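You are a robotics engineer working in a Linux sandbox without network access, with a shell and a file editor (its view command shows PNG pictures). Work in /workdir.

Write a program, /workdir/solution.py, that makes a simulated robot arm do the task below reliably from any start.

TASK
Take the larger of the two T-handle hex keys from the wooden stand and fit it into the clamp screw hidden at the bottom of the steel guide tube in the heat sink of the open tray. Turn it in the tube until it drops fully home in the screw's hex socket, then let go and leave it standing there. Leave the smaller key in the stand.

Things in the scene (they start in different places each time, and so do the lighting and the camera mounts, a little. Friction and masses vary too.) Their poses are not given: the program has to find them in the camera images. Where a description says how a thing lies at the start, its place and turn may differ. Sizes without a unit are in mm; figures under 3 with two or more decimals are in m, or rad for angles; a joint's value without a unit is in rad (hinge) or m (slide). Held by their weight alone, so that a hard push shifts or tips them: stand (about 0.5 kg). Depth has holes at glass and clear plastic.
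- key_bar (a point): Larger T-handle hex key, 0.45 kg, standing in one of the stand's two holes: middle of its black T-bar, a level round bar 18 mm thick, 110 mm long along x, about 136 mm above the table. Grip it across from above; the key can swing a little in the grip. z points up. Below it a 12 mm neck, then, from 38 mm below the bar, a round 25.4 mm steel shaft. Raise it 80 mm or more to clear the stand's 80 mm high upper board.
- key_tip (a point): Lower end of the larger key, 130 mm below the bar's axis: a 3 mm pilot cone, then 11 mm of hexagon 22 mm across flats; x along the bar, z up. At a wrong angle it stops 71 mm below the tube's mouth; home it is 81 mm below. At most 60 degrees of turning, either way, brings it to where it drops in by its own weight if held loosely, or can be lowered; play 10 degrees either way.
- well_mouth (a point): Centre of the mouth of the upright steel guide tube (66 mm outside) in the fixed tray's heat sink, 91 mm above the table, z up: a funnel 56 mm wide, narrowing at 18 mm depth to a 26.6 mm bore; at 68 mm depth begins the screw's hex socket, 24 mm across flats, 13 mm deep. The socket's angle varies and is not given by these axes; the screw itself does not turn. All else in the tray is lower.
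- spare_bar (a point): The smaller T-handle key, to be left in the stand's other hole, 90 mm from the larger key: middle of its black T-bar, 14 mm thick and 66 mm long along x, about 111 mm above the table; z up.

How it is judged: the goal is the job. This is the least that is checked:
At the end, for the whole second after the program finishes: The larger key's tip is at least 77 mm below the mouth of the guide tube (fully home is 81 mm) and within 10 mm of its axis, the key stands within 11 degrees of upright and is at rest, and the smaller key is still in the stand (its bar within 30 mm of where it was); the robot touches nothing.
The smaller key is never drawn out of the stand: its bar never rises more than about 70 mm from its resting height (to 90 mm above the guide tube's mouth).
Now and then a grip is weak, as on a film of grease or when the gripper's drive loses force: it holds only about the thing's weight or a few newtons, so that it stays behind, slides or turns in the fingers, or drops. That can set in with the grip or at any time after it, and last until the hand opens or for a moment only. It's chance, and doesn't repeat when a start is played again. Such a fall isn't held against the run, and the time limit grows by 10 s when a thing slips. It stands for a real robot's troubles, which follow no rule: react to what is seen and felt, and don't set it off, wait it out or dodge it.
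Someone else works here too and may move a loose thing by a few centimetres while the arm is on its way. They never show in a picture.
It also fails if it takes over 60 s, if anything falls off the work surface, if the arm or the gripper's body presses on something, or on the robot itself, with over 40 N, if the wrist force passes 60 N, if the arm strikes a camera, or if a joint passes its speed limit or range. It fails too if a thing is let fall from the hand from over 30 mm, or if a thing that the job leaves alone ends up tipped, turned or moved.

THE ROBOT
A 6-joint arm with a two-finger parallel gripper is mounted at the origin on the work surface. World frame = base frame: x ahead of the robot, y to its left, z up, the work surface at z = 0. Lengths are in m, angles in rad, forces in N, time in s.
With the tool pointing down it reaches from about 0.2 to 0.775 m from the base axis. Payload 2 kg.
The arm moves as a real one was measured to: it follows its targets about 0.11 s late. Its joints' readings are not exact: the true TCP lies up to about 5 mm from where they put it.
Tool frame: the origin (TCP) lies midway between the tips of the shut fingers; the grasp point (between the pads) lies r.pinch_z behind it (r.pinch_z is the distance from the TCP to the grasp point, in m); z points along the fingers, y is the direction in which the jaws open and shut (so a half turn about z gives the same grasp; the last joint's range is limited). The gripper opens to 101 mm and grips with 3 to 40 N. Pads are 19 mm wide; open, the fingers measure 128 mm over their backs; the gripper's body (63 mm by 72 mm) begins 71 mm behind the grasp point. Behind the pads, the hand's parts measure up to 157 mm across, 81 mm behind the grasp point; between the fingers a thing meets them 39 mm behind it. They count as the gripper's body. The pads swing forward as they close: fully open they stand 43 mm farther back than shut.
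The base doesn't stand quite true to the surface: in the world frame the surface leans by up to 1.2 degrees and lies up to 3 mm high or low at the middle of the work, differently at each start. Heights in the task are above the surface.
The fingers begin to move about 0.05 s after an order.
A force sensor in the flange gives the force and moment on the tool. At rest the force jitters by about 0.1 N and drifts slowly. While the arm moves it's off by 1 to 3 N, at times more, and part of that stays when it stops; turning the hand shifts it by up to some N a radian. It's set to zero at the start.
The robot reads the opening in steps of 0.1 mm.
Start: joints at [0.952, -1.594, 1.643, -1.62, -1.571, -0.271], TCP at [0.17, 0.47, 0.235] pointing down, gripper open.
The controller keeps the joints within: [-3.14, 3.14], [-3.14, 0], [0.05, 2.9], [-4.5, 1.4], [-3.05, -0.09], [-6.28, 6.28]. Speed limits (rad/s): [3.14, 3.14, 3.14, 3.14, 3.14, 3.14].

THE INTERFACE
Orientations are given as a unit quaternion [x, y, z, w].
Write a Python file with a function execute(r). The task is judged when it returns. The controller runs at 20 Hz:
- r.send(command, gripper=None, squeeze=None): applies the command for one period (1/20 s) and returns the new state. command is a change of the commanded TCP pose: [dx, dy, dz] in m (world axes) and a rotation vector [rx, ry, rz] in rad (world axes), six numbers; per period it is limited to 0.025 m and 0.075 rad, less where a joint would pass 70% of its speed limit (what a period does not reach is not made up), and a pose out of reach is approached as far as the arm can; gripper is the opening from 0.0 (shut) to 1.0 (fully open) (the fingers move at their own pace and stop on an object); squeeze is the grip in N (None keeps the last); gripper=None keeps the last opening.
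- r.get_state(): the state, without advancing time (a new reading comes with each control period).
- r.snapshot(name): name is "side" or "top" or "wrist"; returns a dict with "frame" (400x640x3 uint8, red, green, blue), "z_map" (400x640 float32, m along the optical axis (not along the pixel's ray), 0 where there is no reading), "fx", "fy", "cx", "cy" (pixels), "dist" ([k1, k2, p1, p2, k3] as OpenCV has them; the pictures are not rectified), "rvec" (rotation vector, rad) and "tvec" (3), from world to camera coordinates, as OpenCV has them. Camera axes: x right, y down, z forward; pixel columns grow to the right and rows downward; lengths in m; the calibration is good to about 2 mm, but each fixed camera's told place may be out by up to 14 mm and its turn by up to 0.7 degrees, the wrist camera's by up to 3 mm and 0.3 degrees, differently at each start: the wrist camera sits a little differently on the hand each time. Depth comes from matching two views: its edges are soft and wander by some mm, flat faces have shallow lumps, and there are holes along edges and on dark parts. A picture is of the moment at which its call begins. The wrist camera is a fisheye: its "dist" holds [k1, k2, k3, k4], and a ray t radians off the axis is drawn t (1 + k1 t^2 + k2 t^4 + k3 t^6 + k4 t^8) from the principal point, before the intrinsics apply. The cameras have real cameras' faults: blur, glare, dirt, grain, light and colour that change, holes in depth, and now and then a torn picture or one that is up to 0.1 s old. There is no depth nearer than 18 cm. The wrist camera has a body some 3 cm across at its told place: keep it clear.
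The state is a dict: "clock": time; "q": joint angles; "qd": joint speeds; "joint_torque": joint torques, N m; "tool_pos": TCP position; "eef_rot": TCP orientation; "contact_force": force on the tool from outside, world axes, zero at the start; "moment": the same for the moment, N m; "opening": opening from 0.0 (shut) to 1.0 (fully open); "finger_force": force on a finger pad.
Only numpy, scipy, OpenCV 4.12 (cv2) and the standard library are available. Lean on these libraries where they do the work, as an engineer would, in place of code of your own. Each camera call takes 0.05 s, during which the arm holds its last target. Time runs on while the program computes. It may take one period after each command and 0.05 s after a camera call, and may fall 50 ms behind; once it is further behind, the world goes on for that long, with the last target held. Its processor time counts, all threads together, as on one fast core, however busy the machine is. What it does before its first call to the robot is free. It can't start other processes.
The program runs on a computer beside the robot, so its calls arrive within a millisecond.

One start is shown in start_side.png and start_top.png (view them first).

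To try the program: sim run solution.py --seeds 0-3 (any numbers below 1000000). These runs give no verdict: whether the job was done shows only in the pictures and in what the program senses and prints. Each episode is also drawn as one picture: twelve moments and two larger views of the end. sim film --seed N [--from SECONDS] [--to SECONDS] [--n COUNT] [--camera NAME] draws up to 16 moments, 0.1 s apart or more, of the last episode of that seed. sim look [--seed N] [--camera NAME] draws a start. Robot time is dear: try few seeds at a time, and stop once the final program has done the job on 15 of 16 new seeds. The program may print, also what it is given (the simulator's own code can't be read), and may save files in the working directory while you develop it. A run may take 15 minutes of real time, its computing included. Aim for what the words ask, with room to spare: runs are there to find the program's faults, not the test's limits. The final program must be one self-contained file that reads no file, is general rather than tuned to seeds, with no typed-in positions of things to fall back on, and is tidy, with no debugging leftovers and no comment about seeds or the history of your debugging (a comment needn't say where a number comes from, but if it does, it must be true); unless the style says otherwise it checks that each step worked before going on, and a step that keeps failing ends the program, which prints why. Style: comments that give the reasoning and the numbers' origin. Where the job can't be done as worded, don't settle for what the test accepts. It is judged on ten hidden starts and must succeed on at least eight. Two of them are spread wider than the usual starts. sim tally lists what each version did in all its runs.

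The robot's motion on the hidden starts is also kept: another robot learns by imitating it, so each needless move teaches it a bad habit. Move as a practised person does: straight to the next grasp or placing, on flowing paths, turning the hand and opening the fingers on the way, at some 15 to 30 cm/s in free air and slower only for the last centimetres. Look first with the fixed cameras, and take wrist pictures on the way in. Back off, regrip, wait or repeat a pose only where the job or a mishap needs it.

View /workdir/start_side.png

View /workdir/start_top.png

```bash
cd /workdir; ls -la; sim --help; sim run --help; sim look --help; sim film --help; nproc; python3 -c "import cv2,scipy,numpy;print(cv2.__version__,scipy.__version__,numpy.__version__)"; python3 -c "import matplotlib"
```

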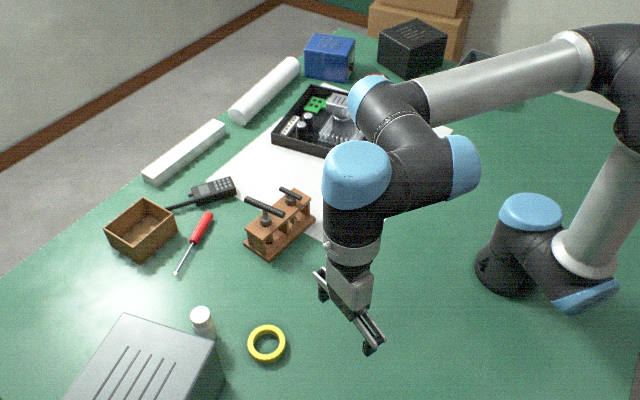

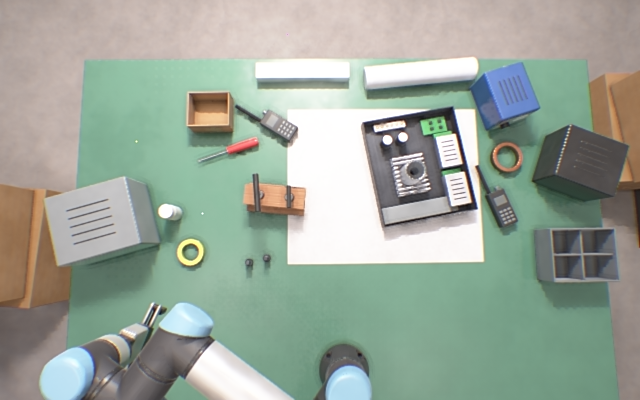

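```text
total 768
drwxr-xr-x  3 agent agent   4096 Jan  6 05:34 .
drwxr-xr-x 23 root  root    4096 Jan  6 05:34 ..
drwxr-xr-x  2 agent agent   4096 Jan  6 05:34 pics
-rw-r--r--  1 agent agent 507926 Jan  1  1970 start_side.png
-rw-r--r--  1 agent agent 260286 Jan  1  1970 start_top.png
usage: sim [-h] {run,look,film,tally} ...

positional arguments:
  {run,look,film,tally}

options:
  -h, --help            show this help message and exit
usage: sim run [-h] [--seeds SEEDS] [--film] program

positional arguments:
  program

options:
  -h, --help     show this help message and exit
  --seeds SEEDS
  --film
usage: sim look [-h] [--seed SEED] [--camera CAMERA]

options:
  -h, --help       show this help message and exit
  --seed SEED
  --camera CAMERA
usage: sim film [-h] [--seed SEED] [--from START] [--to STOP] [--n N]
                [--camera CAMERA]

options:
  -h, --help       show this help message and exit
  --seed SEED
  --from START
  --to STOP
  --n N
  --camera CAMERA
4
4.12.0 1.16.1 2.3.5
Traceback (most recent call last):
  File "<string>", line 1, in <module>
    import matplotlib
ModuleNotFoundError: No module named 'matplotlib'
```

```bash
cd /workdir; sim tally; for s in 1 2 3; do sim look --seed $s --camera top; done; sim look --seed 1 --camera wrist; ls pics
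```

```text
no runs yet
picture: /workdir/pics/look_1.png
picture: /workdir/pics/look_2.png
picture: /workdir/pics/look_3.png
picture: /workdir/pics/look_4.png
look_1.png
look_2.png
look_3.png
look_4.png
```

View /workdir/pics/look_1.png

View /workdir/pics/look_2.png

View /workdir/pics/look_3.png

View /workdir/pics/look_4.png

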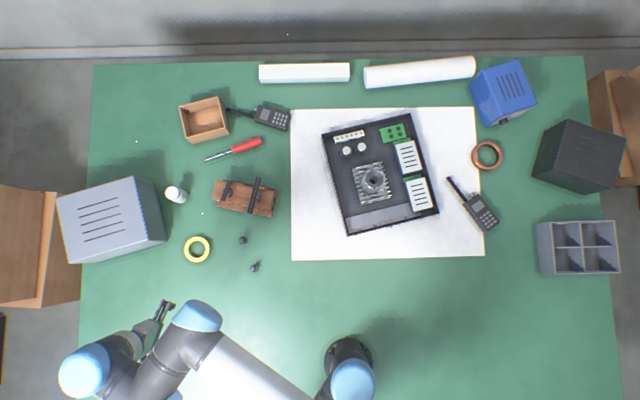

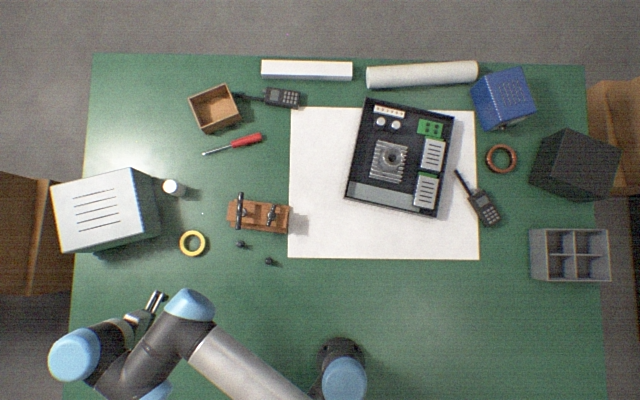

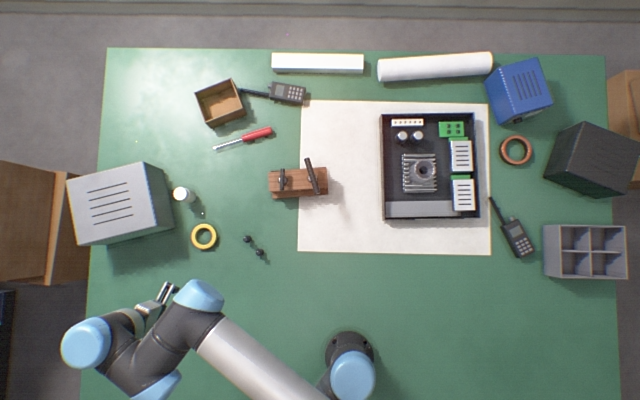

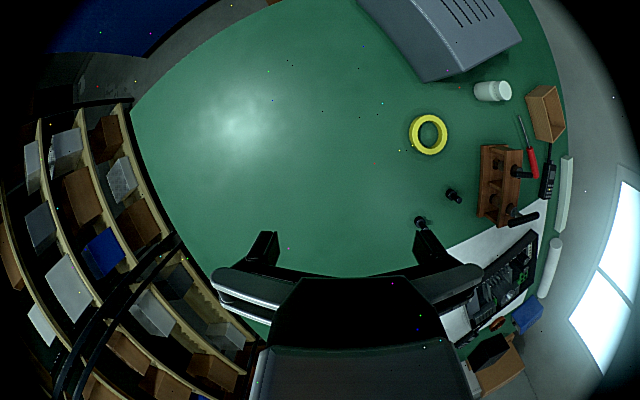

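```bash
cd /workdir; mkdir -p data; cat > probe0.py <<'E'
import pickle, os, numpy as np
def execute(r):
    d={'state':r.get_state(),'pinch':r.pinch_z}
    for n in ('top','side','wrist'):
        d[n]=[r.snapshot(n) for _ in range(3)]
    k=len([f for f in os.listdir('data') if f.startswith('s0_')])
    pickle.dump(d,open(f'data/s0_{abs(hash(d["top"][0]["tvec"].tobytes() if hasattr(d["top"][0]["tvec"],"tobytes") else str(d["top"][0]["tvec"])))%100000}.pkl','wb'))
    print(d['state'],r.pinch_z,[a for a in dir(r) if a[0]!='_'])
    for n in ('top','side','wrist'):
        print(n,{k:v for k,v in d[n][0].items() if k not in('frame','z_map')})
E
time sim run probe0.py --seeds 0-7 | cut -c1-900 | head -30; ls -ltr data
```

```text
seed 0: ran (1.75 s)
  peaks (forces smoothed over 0.04 s; joint_speed as a share of its limit): {'wrist_N': 0.03, 'joint_speed': 0.0}
  printed:
    {'clock': 0.0, 'q': array([ 0.951684, -1.593912,  1.643424, -1.6203  , -1.5708  , -0.271332]), 'qd': array([ 0.00175845, -0.00077143, -0.00299722, -0.00149638, -0.0023093 ,
           -0.0005305 ]), 'joint_torque': array([ 3.04374115e-02, -2.15590244e+01, -2.24970145e+01, -2.45109942e+00,
           -2.30433387e-02,  2.08433645e-02]), 'tool_pos': array([0.17040499, 0.47004945, 0.23498785]), 'eef_rot': array([ 8.18783202e-01,  5.74102837e-01, -3.31202997e-06,  3.12048790e-06]), 'contact_force': array([0., 0., 0.]), 'moment': array([-5.11991559e-05, -7.20388480e-04,  4.35770483e-04]), 'finger_force': 0.0, 'opening': 1.0} 0.015 ['Unreachable', 'get_state', 'pinch_z', 'send', 'snapshot']
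    top {'fx': 391.58, 'fy': 391.13, 'cx': 319.92, 'cy': 198.51, 'dist': array([-0.05389,  0.05909, -0.00084,  0.00067, -0.01916]), 'rvec': array([ 2.14170983, -2.17103707,  0.11758195]), 'tvec': array([0.07657117, 0.51335682, 1.19252072])}
    side {'fx': 489.59, 'fy': 489.59, 'cx': 316.41, 'cy': 177.19, 'dist': array([0., 0., 0., 0., 0.]), 'rvec': array([ 0.82868419, -2.56628248,  1.0967042 ]), 'tvec': array([0.44707939, 0.23221808, 1.14435464])}
    wrist {'fx': 213.93, 'fy': 214.3, 'cx': 334.67, 'cy': 199.88, 'dist': array([-0.0184 , -0.00655,  0.00138, -0.0001 ]), 'rvec': array([-2.72019194,  0.47830231,  0.09164694]), 'tvec': array([0.00953964, 0.38900773, 0.598167  ])}
seed 1: ran (1.75 s)
  peaks (forces smoothed over 0.04 s; joint_speed as a share of its limit): {'wrist_N': 0.02, 'joint_speed': 0.0}
  printed:
    {'clock': 0.0, 'q': array([ 0.951708, -1.593888,  1.6434  , -1.620312, -1.5708  , -0.271296]), 'qd': array([-4.11128108e-04,  7.92160339e-04, -3.04054183e-03,  5.97803003e-05,
            3.70859984e-03,  2.77201966e-03]), 'joint_torque': array([ -0.40061669, -20.81116659, -22.5196343 ,  -2.47654998,
             0.0240902 ,   0.04845499]), 'tool_pos': array([0.17040195, 0.47006511, 0.23498929]), 'eef_rot': array([8.18786647e-01, 5.74097925e-01, 2.34417933e-06, 1.11849950e-06]), 'contact_force': array([0., 0., 0.]), 'moment': array([0.00834971, 0.00556615, 0.00314626]), 'finger_force': 0.0, 'opening': 1.0} 0.015 ['Unreachable', 'get_state', 'pinch_z', 'send', 'snapshot']
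    top {'fx': 391.58, 'fy': 391.13, 'cx': 319.92, 'cy': 198.51, 'dist': array([-0.05389,  0.05909, -0.00084,  0.00067, -0.01916]), 'rvec': array([ 2.13910191, -2.18294892,  0.11426697]), 'tvec': array([0.10461343, 0.4995067 , 1.21084438])}
    side {'fx': 489.59, 'fy': 489.59, 'cx': 316.41, 'cy': 177.19, 'dist': array([0., 0., 0., 0., 0.]), 'rvec': array([ 0.78034795, -2.58659095,  1.10036358]), 'tvec': array([0.45826965, 0.21782159, 1.17022808])}
    wrist {'fx': 213.93, 'fy': 214.3, 'cx': 334.67, 'cy': 199.88, 'dist': array([-0.0184 , -0.00655,  0.00138, -0.0001 ]), 'rvec': array([-2.72019213,  0.47830203,  0.09164656]), 'tvec': array([0.00953784, 0.38900827, 0.59816433])}
seed 2: ran (1.75 s)
  peaks (forces smoothed over 0.04 s; joint_speed as a share of its limit): {'wrist_N': 0.02, 'joint_speed': 0.0}
  printed:
    {'clock': 0.0, 'q': array([ 0.95172 , -1.593888,  1.643412, -1.6203  , -1.570812, -0.271284]), 'qd': array([-0.00095355, -0.00134707,  0.00198415,  0.00106926,  0.00189319,
           -0.0025124 ]), 'joint_torque': array([ 1.34301036e-01, -2.18601515e+01, -2.24860846e+01, -2.44433627e+00,
           -1.58034423e-02, -3.75086366e-02]), 'tool_pos': array([0.17039479, 0.47005812, 0.23498219]), 'eef_rot': array([ 8.18786647e-01,  5.74097925e-01, -6.96583494e-06,  1.07788743e-05]), 'contact_force': array([0., 0., 0.]), 'moment': array([-0.00012818,  0.00121303,  0.00091474]), 'finger_force': 0.0, 'opening': 1.0} 0.015 ['Unreachable', 'get_state', 'pinch_z', 'send', 'snapshot']
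    top {'fx': 391.58, 'fy': 391.13, 'cx': 319.92, 'cy': 198.51, 'dist': array([-0.05389,  0.05909, -0.00084,  0.00067, -0.01916]), 'rvec': array([ 2.17345851, -2.14352844,  0.15166785]), 'tvec': array([0.06416041, 0.51985309, 1.21425442])}
    side {'fx': 489.59, 'fy': 489.59, 'cx': 316.41, 'cy': 177.19, 'dist': array([0., 0., 0., 0., 0.]), 'rvec': array([ 0.80172862, -2.55763578,  1.08477516]), 'tvec': array([0.47301516, 0.23725394, 1.176531  ])}
    wrist {'fx': 213.93, 'fy': 214.3, 'cx': 334.67, 'cy': 199.88, 'dist': array([-0.0184 , -0.00655,  0.00138, -0.0001 ]), 'rvec': array([-2.72019195,  0.47830204,  0.09164677]), 'tvec': array([0.00953813, 0.3890135 , 0.59816126])}
seed 3: ran (1.75 s)
  peaks (forces smoothed over 0.04 s; joint_speed as a share of its limit): {'wrist_N': 0.03, 'joint_speed': 0.0}
  printed:
total 126048
-rw-r--r-- 1 agent agent 16131827 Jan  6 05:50 s0_51909.pkl
-rw-r--r-- 1 agent agent 16131827 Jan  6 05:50 s0_50634.pkl
-rw-r--r-- 1 agent agent 16131827 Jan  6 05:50 s0_19734.pkl
-rw-r--r-- 1 agent agent 16131827 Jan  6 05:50 s0_85777.pkl
-rw-r--r-- 1 agent agent 16131827 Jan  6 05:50 s0_16125.pkl
-rw-r--r-- 1 agent agent 16131827 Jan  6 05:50 s0_93378.pkl
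-rw-r--r-- 1 agent agent 16131827 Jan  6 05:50 s0_46350.pkl
-rw-r--r-- 1 agent agent 16131827 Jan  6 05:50 s0_59781.pkl

real	0m18.528s
user	0m0.057s
sys	0m0.021s
```

```bash
cd /workdir; i=0; for f in $(ls -tr data/s0_*); do mv $f data/start$i.pkl; i=$((i+1)); done
cat > common.py <<'E'
import numpy as np, cv2, pickle
from scipy.spatial.transform import Rotation as Rot
def rays(s,fish):
    u,v=np.meshgrid(np.arange(640.),np.arange(400.))
    p=np.stack([u,v],-1).reshape(-1,1,2)
    K=np.array([[s['fx'],0,s['cx']],[0,s['fy'],s['cy']],[0,0,1]])
    n=cv2.fisheye.undistortPoints(p,K,s['dist']) if fish else cv2.undistortPoints(p,K,s['dist'])
    return np.concatenate([n.reshape(400,640,2),np.ones((400,640,1))],-1)
def cloud(s,fish=False):
    R=cv2.Rodrigues(s['rvec'])[0]
    return (rays(s,fish)*s['z_map'][...,None]-s['tvec'])@R
def hmap(s,fish=False,lo=-0.01,hi=0.16):
    P=cloud(s,fish); h=np.clip((P[...,2]-lo)/(hi-lo),0,1)
    im=cv2.applyColorMap((h*255).astype(np.uint8),cv2.COLORMAP_TURBO); im[s['z_map']==0]=0
    return im
E
cat > v1.py <<'E'
from common import *
rows=[]
for i in range(4):
    d=pickle.load(open(f'data/start{i}.pkl','rb'))
    s=d['top'][0]
    a=np.hstack([s['frame'][90:250,190:500,::-1],hmap(s)[90:250,190:500]])
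    rows.append(cv2.resize(a,None,fx=2.5,fy=2.5,interpolation=cv2.INTER_NEAREST))
    if i<2:
      st=d['state'];Rt=Rot.from_quat(st['eef_rot']).as_matrix()
      for n in('top','side','wrist'):
        s=d[n][0];R=cv2.Rodrigues(s['rvec'])[0];c=-R.T@s['tvec'];print(n,c)
      print(Rt.T@(c-st['tool_pos']),'\n',Rt.T@R.T,'\n',Rt)
cv2.imwrite('pics/a.png',np.vstack(rows))
d=pickle.load(open(f'data/start0.pkl','rb'))
cv2.imwrite('pics/b.png',np.vstack([np.hstack([d[n][0]['frame'][...,::-1],hmap(d[n][0],n=='wrist')]) for n in ('top','side','wrist')]))
E
python3 v1.py
```

View /workdir/pics/a.png

View /workdir/pics/b.png

```text
top [0.35655017 0.08256202 1.27076082]
side [-0.01922798  0.82467806  0.99186408]
wrist [0.19004057 0.55305849 0.40893796]
[ 0.08472252 -0.00981723 -0.17395789] 
 [[-1.38583704e-04 -9.27236556e-01 -3.74476100e-01]
 [ 9.99999577e-01 -4.68900875e-04  7.90967400e-04]
 [-9.09006059e-04 -3.74475832e-01  9.27236229e-01]] 
 [[ 3.40823145e-01  9.40127429e-01  9.69193464e-07]
 [ 9.40127429e-01 -3.40823145e-01 -2.56493394e-05]
 [-2.37833240e-05  9.65305390e-06 -1.00000000e+00]]
top [0.36342798 0.08845162 1.25963941]
side [0.00172793 0.83058026 0.96800026]
wrist [0.19003947 0.55305487 0.40894289]
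[ 0.08471432 -0.00982228 -0.17395343] 
 [[-1.38509332e-04 -9.27226767e-01 -3.74500337e-01]
 [ 9.99999572e-01 -4.70819244e-04  7.95852240e-04]
 [-9.14257466e-04 -3.74500067e-01  9.27226436e-01]] 
 [[ 3.40823146e-01  9.40127429e-01  5.12302195e-06]
 [ 9.40127429e-01 -3.40823146e-01  8.59952062e-07]
 [ 2.55450898e-06  4.52320189e-06 -1.00000000e+00]]
```

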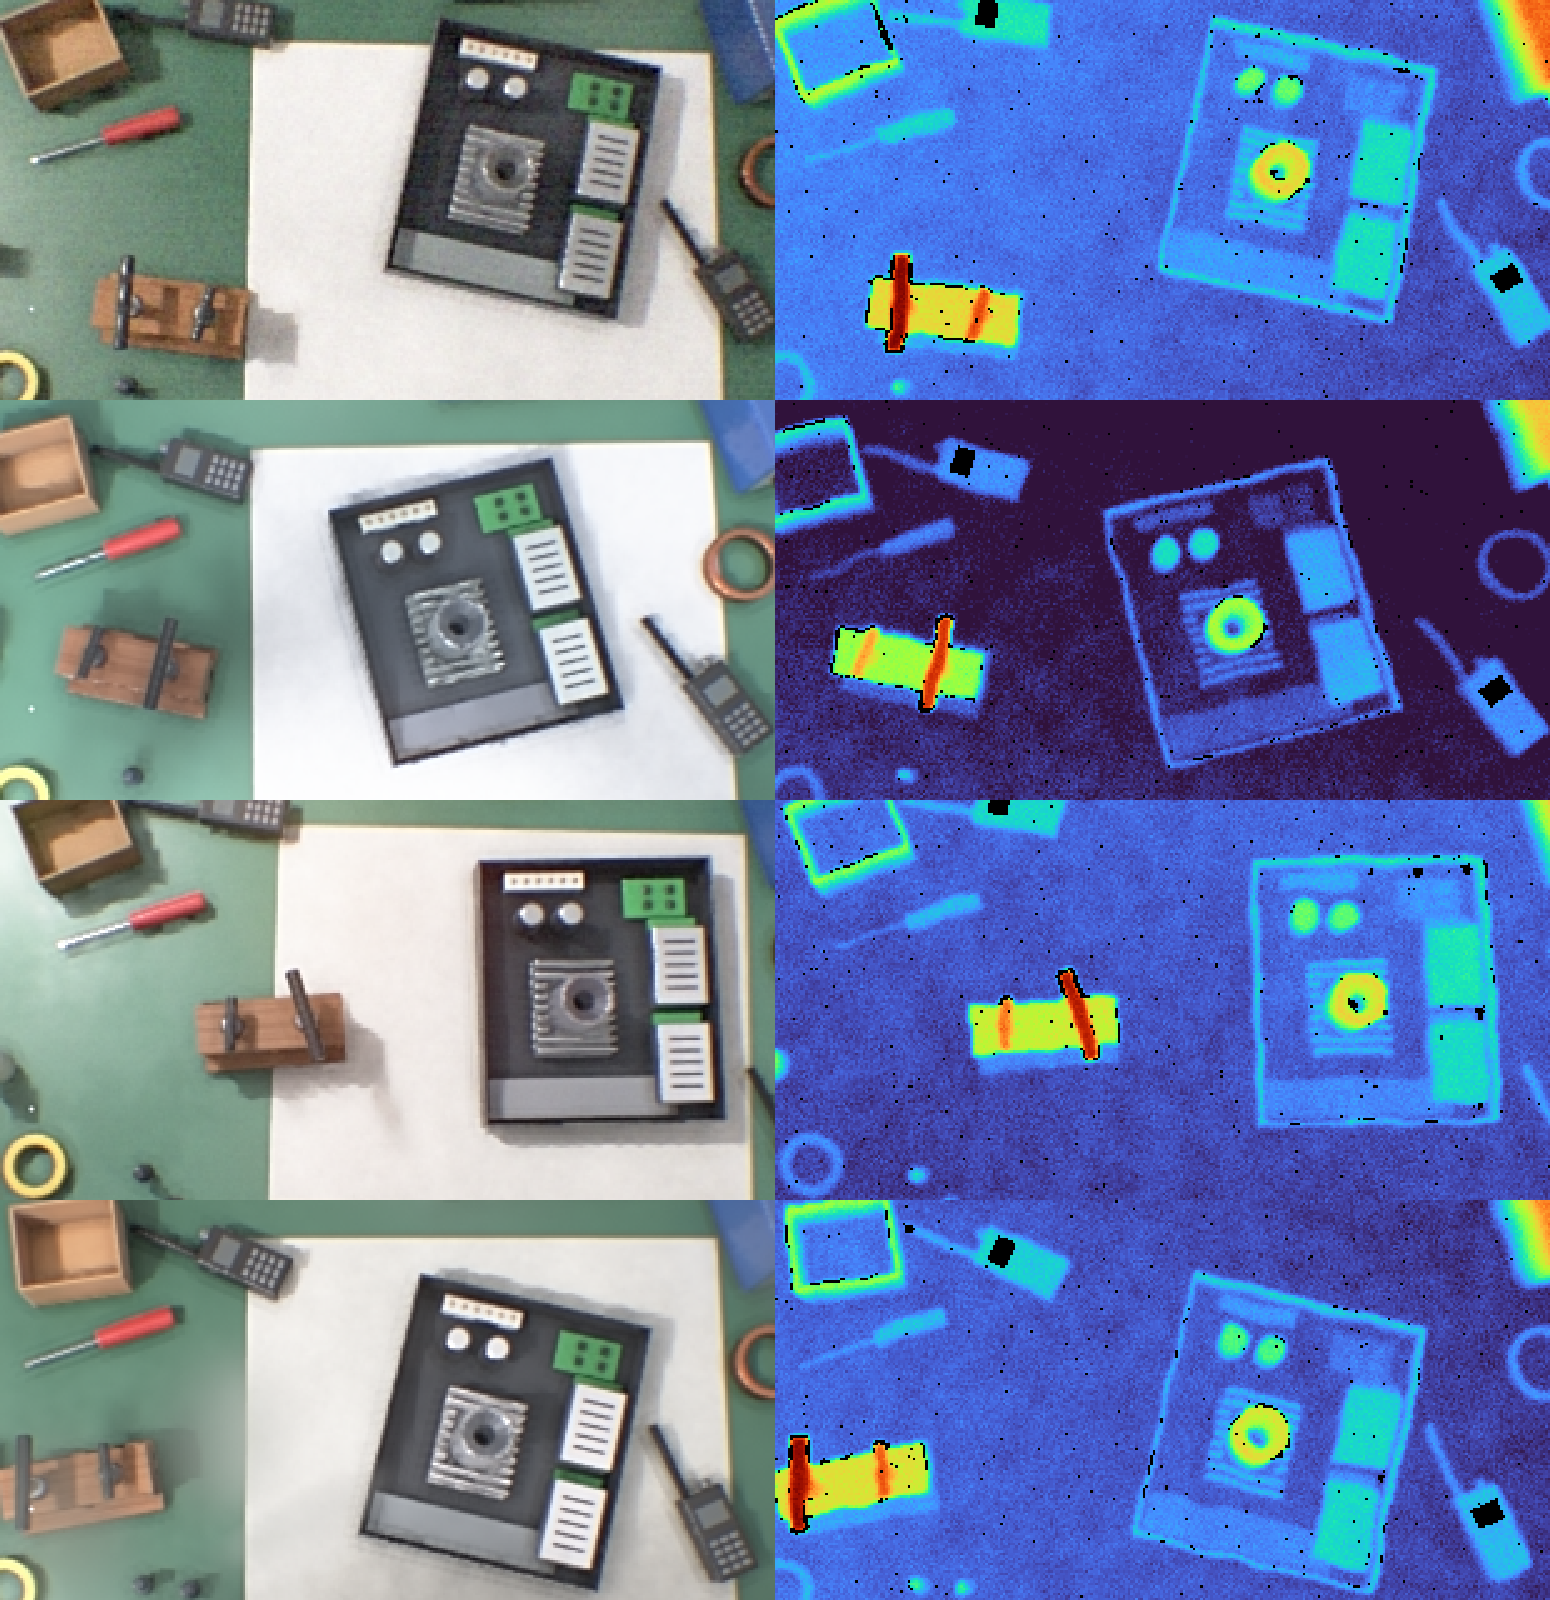

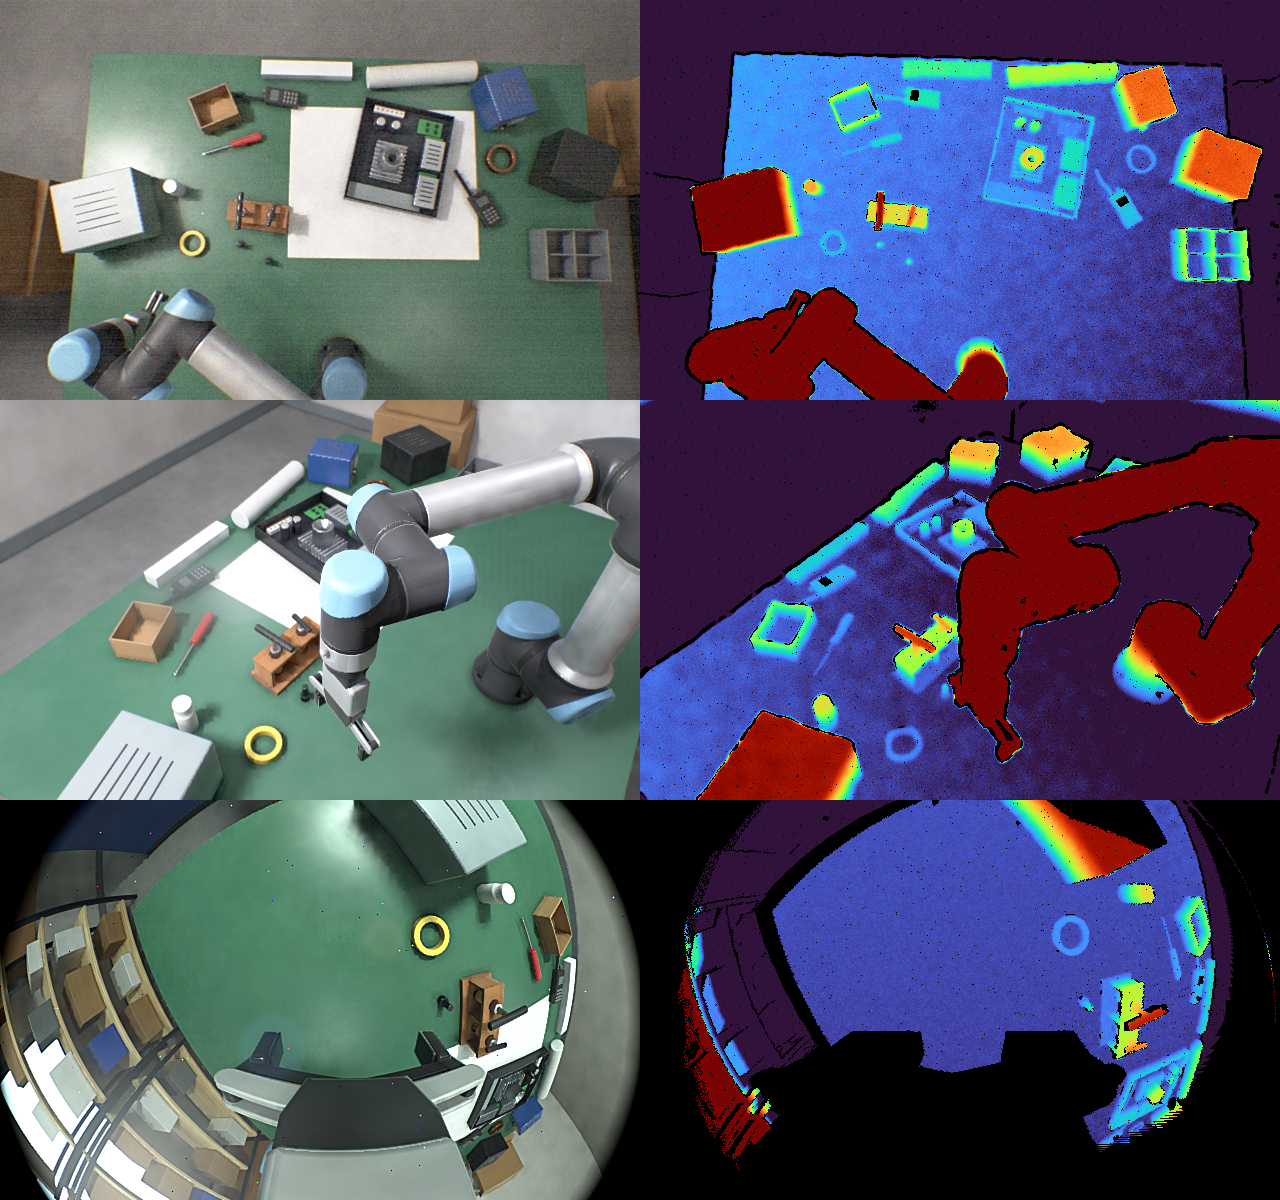

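```bash
cd /workdir; cat > solution.py <<'E'
import cv2
import numpy as np
from scipy import ndimage, optimize
from scipy.spatial.transform import Rotation

cv2.setNumThreads(1)
DT = 0.05
UP = np.array([0.0, 0.0, 1.0])
BAR_RADIUS, BAR_LENGTH, BAR_HEIGHT = 0.009, 0.110, 0.136
KEY_LENGTH = 0.130
MOUTH_HEIGHT = 0.091
GRIP_DEPTH = 0.018


class Picture:
    def __init__(self, r, name):
        shot = r.snapshot(name)
        self.fisheye = name == "wrist"
        self.depth, self.frame = shot["z_map"], shot["frame"]
        self.K = np.array([[shot["fx"], 0, shot["cx"]], [0, shot["fy"], shot["cy"]], [0, 0, 1.0]])
        self.dist = np.asarray(shot["dist"], float)
        self.rot = Rotation.from_rotvec(np.ravel(shot["rvec"]))
        self.tvec = np.ravel(shot["tvec"])
        self.origin = -self.rot.inv().apply(self.tvec)

    def project(self, points):
        local = self.rot.apply(points) + self.tvec
        local[:, 2] = np.maximum(local[:, 2], 0.01)
        model = cv2.fisheye if self.fisheye else cv2
        return model.projectPoints(local[:, None], np.zeros(3), np.zeros(3), self.K, self.dist)[0][:, 0]

    def cloud(self, centre=None, radius=None, stride=1):
        size = np.array(self.depth.shape[::-1])
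        low, high = np.zeros(2, int), size
        if centre is not None:
            a = np.linspace(0, 2 * np.pi, 12, endpoint=False)
            rim = np.c_[np.cos(a), np.sin(a), 0 * a] * radius + centre
            uv = self.project(np.r_[rim - 0.02 * UP, rim + 0.02 * UP])
            low, high = (np.clip(e, 0, size).astype(int) for e in (uv.min(0), uv.max(0) + 1))
        z = self.depth[low[1]:high[1]:stride, low[0]:high[0]:stride]
        v, u = np.nonzero(z > 0)
        if not len(u):
            return np.empty((0, 3))
        uv = (np.c_[u, v] * stride + low).astype(float)
        model = cv2.fisheye if self.fisheye else cv2
        xy = model.undistortPoints(uv[:, None], self.K, self.dist)[:, 0]
        local = np.c_[xy, np.ones(len(xy))] * z[v, u, None]
        return self.rot.inv().apply(local - self.tvec)


def fit_table(points):
    reach = np.hypot(points[:, 0], points[:, 1])
    p = points[(reach < 0.85) & (np.abs(points[:, 2]) < 0.05)]
    A = np.c_[p[:, :2], np.ones(len(p))]
    plane = np.array([0, 0, np.median(p[:, 2])])
    for band in (0.025, 0.012, 0.007, 0.005):
        near = np.abs(A @ plane - p[:, 2]) < band
        plane = np.linalg.lstsq(A[near], p[near, 2], rcond=None)[0]
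    return plane


def level(plane, p):
    return p[..., 0] * plane[0] + p[..., 1] * plane[1] + plane[2]


def clusters(points, cell=0.005, least=25):
    if len(points) < least:
        return []
    ij = ((points[:, :2] - points[:, :2].min(0)) / cell).astype(int)
    grid = np.zeros(ij.max(0) + 1, bool)
    grid[ij[:, 0], ij[:, 1]] = True
    label = ndimage.label(grid, np.ones((3, 3)))[0][ij[:, 0], ij[:, 1]]
    return [points[label == k] for k in np.flatnonzero(np.bincount(label) >= least)]


def find_bar(points, table, height=BAR_HEIGHT):
    h = points[:, 2] - level(table, points)
    keep = (h > height - 0.011) & (h < height + 0.04) & (np.hypot(points[:, 0], points[:, 1]) < 0.85)
    best = None
    for c in clusters(points[keep]):
        mean = c[:, :2].mean(0)
        axes = np.linalg.eigh(np.cov(c[:, :2].T))[1].T[::-1]
        s = (c[:, :2] - mean) @ axes.T
        low, high = np.percentile(s, [1, 99], axis=0)
        length, width = high - low
        miss = abs(length - BAR_LENGTH)
        if miss > 0.016 or not 0.007 < width < 0.032:
            continue
        mid = (low + high) / 2
        ridge = np.median(c[np.abs(s[:, 1] - mid[1]) < 0.004, 2])
        if best is None or miss < best[0]:
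            best = miss, np.r_[mean + mid @ axes, ridge - BAR_RADIUS], np.arctan2(axes[0, 1], axes[0, 0]), length, width
    return best and best[1:]


def find_mouth(points, table):
    h = points[:, 2] - level(table, points)
    keep = (h > MOUTH_HEIGHT - 0.018) & (h < MOUTH_HEIGHT + 0.015) & (np.hypot(points[:, 0], points[:, 1]) < 0.85)
    best = None
    for c in clusters(points[keep], least=80):
        if np.ptp(c[:, :2], axis=0).max() > 0.09:
            continue
        hull = cv2.convexHull((c[:, :2] * 1000).astype(np.float32))
        if len(hull) < 6:
            continue
        centre, sizes, _ = cv2.fitEllipse(hull)
        centre, sizes = np.array(centre) / 1000, np.array(sizes) / 1000
        miss = np.abs(sizes - 0.066).max()
        rho = np.linalg.norm(c[:, :2] - centre, axis=1)
        if miss > 0.012 or np.mean(rho < 0.009) > 0.04:
            continue
        if best is None or miss < best[0]:
            best = miss, np.r_[centre, np.percentile(c[rho > 0.02, 2], 75)], sizes
    return best and best[1:]


def down(yaw):
    return Rotation.from_euler("xz", [np.pi, yaw])


def clip_norm(v, limit):
    n = np.linalg.norm(v)
    return v if n <= limit else v * (limit / n)


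def brake(error, speed, accel):
    d = np.linalg.norm(error)
    return clip_norm(error / (2 * DT), min(speed, np.sqrt(2 * accel * d)))


class Arm:
    def __init__(self, r):
        self.r = r
        self.state = r.get_state()
        self.pos = np.array(self.state["tool_pos"])
        self.rot = Rotation.from_quat(self.state["eef_rot"])
        self.vel, self.spin = np.zeros(3), np.zeros(3)

    @property
    def yaw(self):
        x = self.rot.apply([1, 0, 0])
        return np.arctan2(x[1], x[0])

    def drive(self, vel=(0, 0, 0), spin=(0, 0, 0), periods=1, **grip):
        self.vel, self.spin = np.array(vel, float), np.array(spin, float)
        shift, turn = clip_norm(self.vel * DT * periods, 0.025), clip_norm(self.spin * DT * periods, 0.075)
        self.pos = self.pos + shift
        self.rot = Rotation.from_rotvec(turn) * self.rot
        self.state = self.r.send(np.r_[shift, turn], **grip)

    def steer(self, goal, rot, speed=0.25, climb=0.2, periods=1, **grip):
        e = goal - self.pos
        want = clip_norm(np.r_[brake(e[:2], speed, 0.45), brake(e[2:], climb, 0.45)], max(speed, climb))
        spin = brake((rot * self.rot.inv()).as_rotvec(), 1.0, 2.5)
        self.drive(self.vel + clip_norm(want - self.vel, 0.9 * DT * periods),
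                   self.spin + clip_norm(spin - self.spin, 5 * DT * periods), periods, **grip)

    def force(self):
        return np.array(self.state["contact_force"])


def execute(r):
    arm = Arm(r)
    top = Picture(r, "top")
    table = fit_table(top.cloud(stride=6))
    pts = top.cloud()
    bar, yaw, *_ = find_bar(pts, table)
    mouth, _ = find_mouth(pts, table)
    table = fit_table(Picture(r, "wrist").cloud(stride=6))
    bar[2] = level(table, bar) + BAR_HEIGHT
    mouth[2] = level(table, mouth) + MOUTH_HEIGHT
    bar0 = bar.copy()
    near = lambda y, ref: ref + (y - ref + np.pi / 2) % np.pi - np.pi / 2
    yaw = near(yaw, 0.5)
    print("top", bar, yaw, mouth, table)
    for k in range(200):
        gap = np.linalg.norm(bar[:2] - arm.pos[:2])
        goal = bar + UP * (-GRIP_DEPTH + np.interp(gap, [0.004, 0.015, 0.15], [0, 0.05, 0.11]))
        look = k % 4 == 3
        arm.steer(goal, down(yaw), climb=0.1, periods=1 + look, gripper=0.55)
        if look:
            seen = find_bar(Picture(r, "wrist").cloud(bar, 0.11), table)
            print(round(arm.state["clock"], 2), arm.state["tool_pos"].round(3), seen)
            if seen:
                bar, yaw = seen[0], near(seen[1], yaw)
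        if np.linalg.norm(bar - GRIP_DEPTH * UP - arm.pos) < 0.001:
            break
    for k in range(20):
        arm.drive(gripper=0, squeeze=40)
    mouth[:2] += (bar - bar0)[:2]
    start = arm.pos.copy()
    for k in range(200):
        risen = arm.state["tool_pos"][2] - start[2]
        hover = mouth + UP * (KEY_LENGTH - GRIP_DEPTH + 0.01)
        gap = np.linalg.norm(mouth[:2] - arm.pos[:2])
        goal = start + 0.135 * UP
        if risen > 0.09 or gap < 0.1:
            goal = np.r_[mouth[:2], np.interp(gap, [0.01, 0.1], [hover[2], goal[2]])]
        look = k % 4 == 3 and gap < 0.25
        arm.steer(goal, down(yaw), periods=1 + look)
        if look:
            seen = find_mouth(Picture(r, "wrist").cloud(mouth, 0.07), table)
            print(round(arm.state["clock"], 2), arm.state["tool_pos"].round(3), seen)
            if seen and gap > 0.04:
                mouth = seen[0]
        if np.linalg.norm(hover - arm.pos) < 0.001:
            break
    for k in range(5):
        arm.drive()
    zero = arm.force()
    turned = 0
    touched = False
    for k in range(220):
        f = arm.force() - zero
        depth = mouth[2] - (arm.state["tool_pos"][2] + GRIP_DEPTH - KEY_LENGTH)
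        side = f[:2] - clip_norm(f[:2], 1.0)
        vz = np.clip((f[2] - 4) * (0.008 if depth < 0.062 else 0.002), -0.03, 0.01)
        touched |= depth > 0.065 and f[2] > 3
        w = 0.4 if touched and depth < 0.077 and abs(arm.state["moment"][2]) < 0.5 else 0
        turned += w * DT
        arm.drive(np.r_[clip_norm(side * 0.0015, 0.015), vz], [0, 0, -w])
        if turned > 1.2 or np.linalg.norm(f) > 40 or (depth > 0.078 and f[2] > 3):
            break
    print("depth", depth, turned, arm.pos - mouth)
    for k in range(10):
        arm.drive(gripper=0.5)
    goal = arm.pos + 0.08 * UP
    for k in range(20):
        arm.steer(goal, arm.rot)
        if k % 4 == 3:
            pts = Picture(r, "wrist").cloud(mouth + 0.03 * UP, 0.09)
            print(find_bar(pts, table, 0.14), find_mouth(pts, table))
E
cat > wrap.py <<'E'

import pickle as _pk, time as _t, traceback as _tb
np.set_printoptions(precision=4, suppress=True, linewidth=200, legacy='1.25')
class _Rec:
    def __init__(s, r): s.r=r; s.pinch_z=r.pinch_z; s.log=[]; s.shots=[]
    def get_state(s): return s.r.get_state()
    def send(s,c,gripper=None,squeeze=None):
        if '_fault' in globals(): c,gripper,squeeze=_fault(s,c,gripper,squeeze)
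        st=s.r.send(c,gripper=gripper,squeeze=squeeze); s.log.append((np.array(c),gripper,squeeze,st)); return st
    def snapshot(s,n):
        st=s.r.get_state(); x=s.r.snapshot(n); s.shots.append((n,st,x)); return x
_execute=execute
def execute(r):
    R=_Rec(r)
    try: _execute(R)
    except Exception: print(_tb.format_exc())
    t=r.get_state()['clock']
    for n in ('side','wrist'): R.snapshot(n)
    tag=int(abs(R.shots[0][2]['tvec'][0])*1e7)%100000
    print('END',round(t,2),'log',tag)
    _pk.dump((R.log,R.shots),open(f'data/run{tag}.pkl','wb'))
E
cat > t0.py <<'E'
import pickle,time,numpy as np, solution as S
np.set_printoptions(precision=4, suppress=True, linewidth=200, legacy='1.25')
class F:
    def __init__(s,x): s.x=x
    def snapshot(s,n): return s.x
if __name__=='__main__':
  for i in range(8):
    d=pickle.load(open(f'data/start{i}.pkl','rb'))
    for n in('top','wrist'):
      for s in d[n][:2]:
        t=time.process_time();p=S.Picture(F(s),n);tb=S.fit_table(p.cloud(stride=6));c=p.cloud()
        print(i,n,tb,S.find_bar(c,tb),S.find_mouth(c,tb),round(time.process_time()-t,3))
E
python3 t0.py
```

```text
0 top [0.0093 0.0164 0.0057] (array([0.4654, 0.304 , 0.1479]), 3.109193768015505, 0.10167643405966434, 0.015085163509815844) (array([ 0.6441, -0.1498,  0.0969]), array([0.0617, 0.0674])) 0.075
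0 top [0.0088 0.0162 0.0058] (array([0.4653, 0.3049, 0.1486]), 3.1114770898737465, 0.10135852827005232, 0.01563026834574843) (array([ 0.6465, -0.1513,  0.0964]), array([0.0589, 0.0735])) 0.141
0 wrist [ 0.0015  0.0058 -0.0002] (array([0.4482, 0.3037, 0.1362]), 3.0879270644273147, 0.09927014952699069, 0.018028687622417716) None 0.062
0 wrist [ 0.0014  0.0056 -0.0001] (array([0.4519, 0.3015, 0.1356]), 3.1132289701785125, 0.10612867460900167, 0.022527799515275802) (array([ 0.6383, -0.1485,  0.0854]), array([0.0627, 0.0758])) 0.051
1 top [-0.019   0.0092  0.0011] (array([0.5057, 0.286 , 0.1277]), 2.913175874293177, 0.10394640480070967, 0.01609335955522322) (array([ 0.5539, -0.0728,  0.0768]), array([0.0616, 0.0687])) 0.161
1 top [-0.0189  0.0093  0.0011] (array([0.5072, 0.286 , 0.1272]), 2.9145149147427163, 0.10112688909664153, 0.014731617491246143) (array([ 0.554 , -0.0723,  0.0759]), array([0.0628, 0.065 ])) 0.128
1 wrist [-0.0225 -0.0092  0.0101] (array([0.5107, 0.2717, 0.1316]), 2.94767413396989, 0.10225698991857662, 0.019913612385575798) None 0.049
1 wrist [-0.0224 -0.0093  0.0102] (array([0.5091, 0.2732, 0.1312]), 2.8834283331733297, 0.09590532774348103, 0.01766440673305818) None 0.062
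2 top [ 0.0176 -0.0021 -0.0044] (array([0.5422, 0.1151, 0.1373]), -2.8027566830702253, 0.09918350580773998, 0.014432085372347686) (array([ 0.5795, -0.2244,  0.0938]), array([0.0614, 0.0681])) 0.142
2 top [ 0.0177 -0.002  -0.0044] (array([0.5432, 0.1145, 0.1382]), -2.7952670848586525, 0.09983308131913086, 0.01635857046964076) (array([ 0.5787, -0.2247,  0.0925]), array([0.0625, 0.0676])) 0.129
2 wrist [ 0.0128 -0.0014 -0.0082] (array([0.544 , 0.1307, 0.1309]), -2.796928054935978, 0.10024405168651437, 0.017315995024810238) None 0.061
2 wrist [ 0.0129 -0.0016 -0.0081] (array([0.5432, 0.1328, 0.1291]), -2.7987267598608896, 0.10454713691064724, 0.012750038946456554) None 0.048
3 top [-0.0024  0.0128  0.0072] (array([0.4928, 0.4141, 0.1452]), 3.130431835651261, 0.09828725612826449, 0.020141843672165972) (array([ 0.5526, -0.1223,  0.0905]), array([0.0633, 0.0688])) 0.129
3 top [-0.0024  0.0128  0.0073] (array([0.4922, 0.4131, 0.1456]), 3.1410350934812756, 0.09721121343061473, 0.02156463696978826) (array([ 0.5519, -0.1229,  0.0913]), array([0.0615, 0.0671])) 0.128
3 wrist [-0.0089  0.0046  0.0062] (array([0.4791, 0.413 , 0.1386]), -3.0946862090218668, 0.10537159474998062, 0.01849217070489688) (array([ 0.5478, -0.1184,  0.0878]), array([0.0606, 0.0738])) 0.061
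3 wrist [-0.0089  0.0045  0.0063] (array([0.4799, 0.4131, 0.1388]), -3.107753326100533, 0.10771124083846442, 0.01847461033536952) (array([ 0.5493, -0.1171,  0.0873]), array([0.0633, 0.0696])) 0.051
4 top [-0.0007  0.0177 -0.0088] (array([0.5488, 0.255 , 0.1276]), 2.8378688427256273, 0.10059668392673138, 0.014270399425818592) (array([ 0.5229, -0.2067,  0.0749]), array([0.0634, 0.0679])) 0.157
4 top [-0.0009  0.0174 -0.0088] (array([0.5465, 0.2561, 0.1273]), 2.817865982777027, 0.09966796043383133, 0.015725397350638517) (array([ 0.5228, -0.2051,  0.0746]), array([0.0649, 0.0681])) 0.13
4 wrist [-0.0043  0.0097 -0.0018] None None 0.061
4 wrist [-0.004   0.0099 -0.002 ] (array([0.5479, 0.2585, 0.133 ]), 2.8501045350103267, 0.11151594357494958, 0.018831999142366232) None 0.049
5 top [-0.0154 -0.0031  0.001 ] (array([0.5106, 0.1392, 0.1259]), 3.08473255527316, 0.09574164164141698, 0.014303461074555721) (array([ 0.5582, -0.1927,  0.0794]), array([0.0622, 0.0702])) 0.143
5 top [-0.0154 -0.0026  0.001 ] (array([0.5098, 0.1379, 0.1262]), 3.0813144408767155, 0.09739528361977526, 0.016455407099926198) (array([ 0.5587, -0.193 ,  0.0795]), array([0.0608, 0.0687])) 0.141
5 wrist [-0.018  -0.012   0.0092] (array([0.5192, 0.1413, 0.1319]), 3.1235036961231053, 0.10703407695584974, 0.016585473631168426) (array([ 0.5803, -0.1861,  0.0871]), array([0.0605, 0.0706])) 0.05
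5 wrist [-0.0176 -0.0118  0.0091] (array([0.5217, 0.1416, 0.1313]), 3.1348514388391173, 0.10984358199145179, 0.01619849929975816) None 0.062
6 top [-0.0113 -0.0057  0.0154] (array([0.5033, 0.3703, 0.1406]), -2.7801765422302056, 0.10150540009081818, 0.017063376378305142) (array([ 0.6423, -0.0456,  0.0937]), array([0.0632, 0.066 ])) 0.143
6 top [-0.0115 -0.0053  0.0155] (array([0.5016, 0.3702, 0.1397]), -2.7868746831776128, 0.10126704424088126, 0.017117337991777597) (array([ 0.642 , -0.0441,  0.0941]), array([0.0602, 0.0659])) 0.141
6 wrist [-0.0207 -0.0042  0.0144] (array([0.5069, 0.3776, 0.1369]), -2.787872909292499, 0.10716669271685442, 0.020866671877304135) None 0.048
6 wrist [-0.0208 -0.0046  0.0146] (array([0.5062, 0.3781, 0.1364]), -2.779906387484248, 0.10587884243446724, 0.01889726412895243) None 0.048
7 top [ 0.0192  0.015  -0.009 ] (array([0.4156, 0.1681, 0.1357]), 2.667493630818182, 0.10155220112963374, 0.015557854160864974) (array([ 0.6081, -0.0234,  0.0893]), array([0.0607, 0.0664])) 0.143
7 top [ 0.0188  0.0152 -0.009 ] (array([0.4156, 0.1678, 0.1343]), 2.6449780442983153, 0.10172453531983423, 0.014687318051196208) (array([ 0.6071, -0.0231,  0.0888]), array([0.061 , 0.0685])) 0.144
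7 wrist [0.0043 0.0061 0.0001] None (array([ 0.6132, -0.0176,  0.0897]), array([0.0659, 0.0772])) 0.05
7 wrist [0.0044 0.0058 0.0002] None (array([ 0.6116, -0.0137,  0.0892]), array([0.0616, 0.0716])) 0.062
```

```bash
cd /workdir; sed -i 's/miss = abs(length - BAR_LENGTH)/miss = abs(length - BAR_LENGTH + 0.006)/' solution.py; cat solution.py wrap.py > dev.py; sim run dev.py --seeds 0-1
```

```text
seed 0: ran (20.6 s)
  peaks (forces smoothed over 0.04 s; joint_speed as a share of its limit): {'wrist_N': 9.17, 'joint_speed': 0.25}
  printed:
    top [0.4928 0.4141 0.1397] -0.011160817938532297 [ 0.5526 -0.1223  0.0917] [-0.0092  0.0045  0.0063]
    0.3 [0.179 0.469 0.234] (array([0.4789, 0.4123, 0.1384]), -3.0997128188570082, 0.10612409642204415, 0.01957451630323452)
    0.55 [0.231 0.459 0.231] (array([0.4787, 0.4119, 0.1387]), -3.100044462517913, 0.1056011613789871, 0.01902675954528084)
    0.8 [0.292 0.448 0.231] (array([0.4794, 0.4116, 0.139 ]), -3.1083110991126497, 0.10731100781246616, 0.017831850129425387)
    1.05 [0.353 0.436 0.228] (array([0.4797, 0.4108, 0.1395]), -3.1110047363952464, 0.10542452757254728, 0.017550106707885753)
    1.3 [0.411 0.425 0.208] (array([0.4798, 0.4101, 0.14  ]), -3.109134316795341, 0.1047004893890367, 0.01770647082841128)
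    1.55 [0.461 0.414 0.183] (array([0.48  , 0.4101, 0.1402]), -3.1088889203020345, 0.10493854263087352, 0.01684119509194067)
    1.8 [0.481 0.41  0.158] (array([0.4814, 0.4097, 0.1403]), -3.107996134482496, 0.10427110555322995, 0.017108155464074883)
    2.05 [0.481 0.41  0.134] None
    5.3 [0.518 0.085 0.257] (array([ 0.543 , -0.1265,  0.0885]), array([0.0655, 0.0773]))
    5.55 [0.525 0.023 0.257] (array([ 0.5424, -0.1243,  0.0886]), array([0.0667, 0.0711]))
    5.8 [ 0.532 -0.039  0.256] (array([ 0.5418, -0.1234,  0.0889]), array([0.0646, 0.0694]))
    6.05 [ 0.539 -0.093  0.234] (array([ 0.5429, -0.1238,  0.0892]), array([0.062 , 0.0673]))
    depth 0.07711097019759876 0.8800000000000007 [ 0.002  -0.003   0.0352]
    None None
    (array([ 0.5443, -0.1249,  0.1386]), 2.439862872514813, 0.10130882683364499, 0.01692537540763335) None
    (array([ 0.5425, -0.1231,  0.1387]), 2.4451740684338366, 0.10524428004635303, 0.01700809833551447) None
    (array([ 0.5424, -0.1231,  0.1387]), 2.4440129521530816, 0.10457501273729009, 0.016853657605411743) None
    (array([ 0.5427, -0.1234,  0.1388]), 2.444844613867464, 0.10543957779420664, 0.016718731955947905) None
    END 19.2 log 65711
seed 1: ran (14.2 s)
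  peaks (forces smoothed over 0.04 s; joint_speed as a share of its limit): {'wrist_N': 7.81, 'joint_speed': 0.22}
  printed:
    top [0.5057 0.286  0.1322] -0.2284167792966163 [ 0.5539 -0.0728  0.0894] [-0.0225 -0.0093  0.0102]
    0.3 [0.178 0.466 0.232] (array([0.5114, 0.2713, 0.131 ]), 2.9342696633781404, 0.1030992211189894, 0.018585586679214623)
    0.55 [0.222 0.441 0.224] (array([0.5106, 0.2696, 0.1311]), 2.924456571276776, 0.10589937330647559, 0.021250764814636582)
    0.8 [0.276 0.409 0.223] (array([0.5105, 0.2698, 0.1309]), 2.93970403346819, 0.10473313424725911, 0.023404045098497812)
    1.05 [0.33  0.377 0.223] (array([0.5117, 0.2706, 0.131 ]), 2.921429640749031, 0.10791763572184426, 0.018251226827806416)
    1.3 [0.384 0.346 0.223] (array([0.511 , 0.2703, 0.1313]), 2.9263198988063706, 0.10666619334939947, 0.018150360563272162)
    1.55 [0.436 0.315 0.208] (array([0.5114, 0.2703, 0.1316]), 2.915357034770536, 0.10471218365435032, 0.01740780621836809)
    1.8 [0.483 0.287 0.184] (array([0.5125, 0.2697, 0.1318]), 2.9232503086211814, 0.10453150204829942, 0.01757581750759258)
    2.05 [0.509 0.272 0.159] (array([0.5128, 0.2695, 0.1318]), 2.918506938536472, 0.10485609050190292, 0.017252135330654988)
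    2.3 [0.513 0.27  0.134] None
    4.9 [0.53  0.144 0.249] (array([ 0.5623, -0.0916,  0.0855]), array([0.0669, 0.0751]))
    5.15 [0.538 0.082 0.249] (array([ 0.5629, -0.0887,  0.0855]), array([0.0648, 0.0706]))
    5.4 [0.547 0.02  0.249] (array([ 0.5608, -0.0884,  0.0855]), array([0.066 , 0.0693]))
    5.65 [ 0.555 -0.039  0.24 ] (array([ 0.5595, -0.0885,  0.0856]), array([0.0643, 0.0691]))
    5.9 [ 0.56  -0.08   0.214] None
    depth 0.07906492800600011 0.0 [0.002  0.     0.0326]
    None None
    (array([ 0.5644, -0.088 ,  0.1356]), 2.9228942228484516, 0.10426069259715721, 0.017205463584909098) None
    (array([ 0.563 , -0.0877,  0.1356]), 2.9187160301162574, 0.10489677081501542, 0.017004309343899786) None
    (array([ 0.5626, -0.0875,  0.1356]), 2.919118477938313, 0.10515188763060104, 0.01689150774645066) None
    (array([ 0.5632, -0.0877,  0.1356]), 2.9157162659180935, 0.10566735186183586, 0.01712158816882644) None
    END 12.8 log 46134
seed 0 drawn, picture: /workdir/pics/film_10_0.png
seed 1 drawn, picture: /workdir/pics/film_10_1.png
2 run
```

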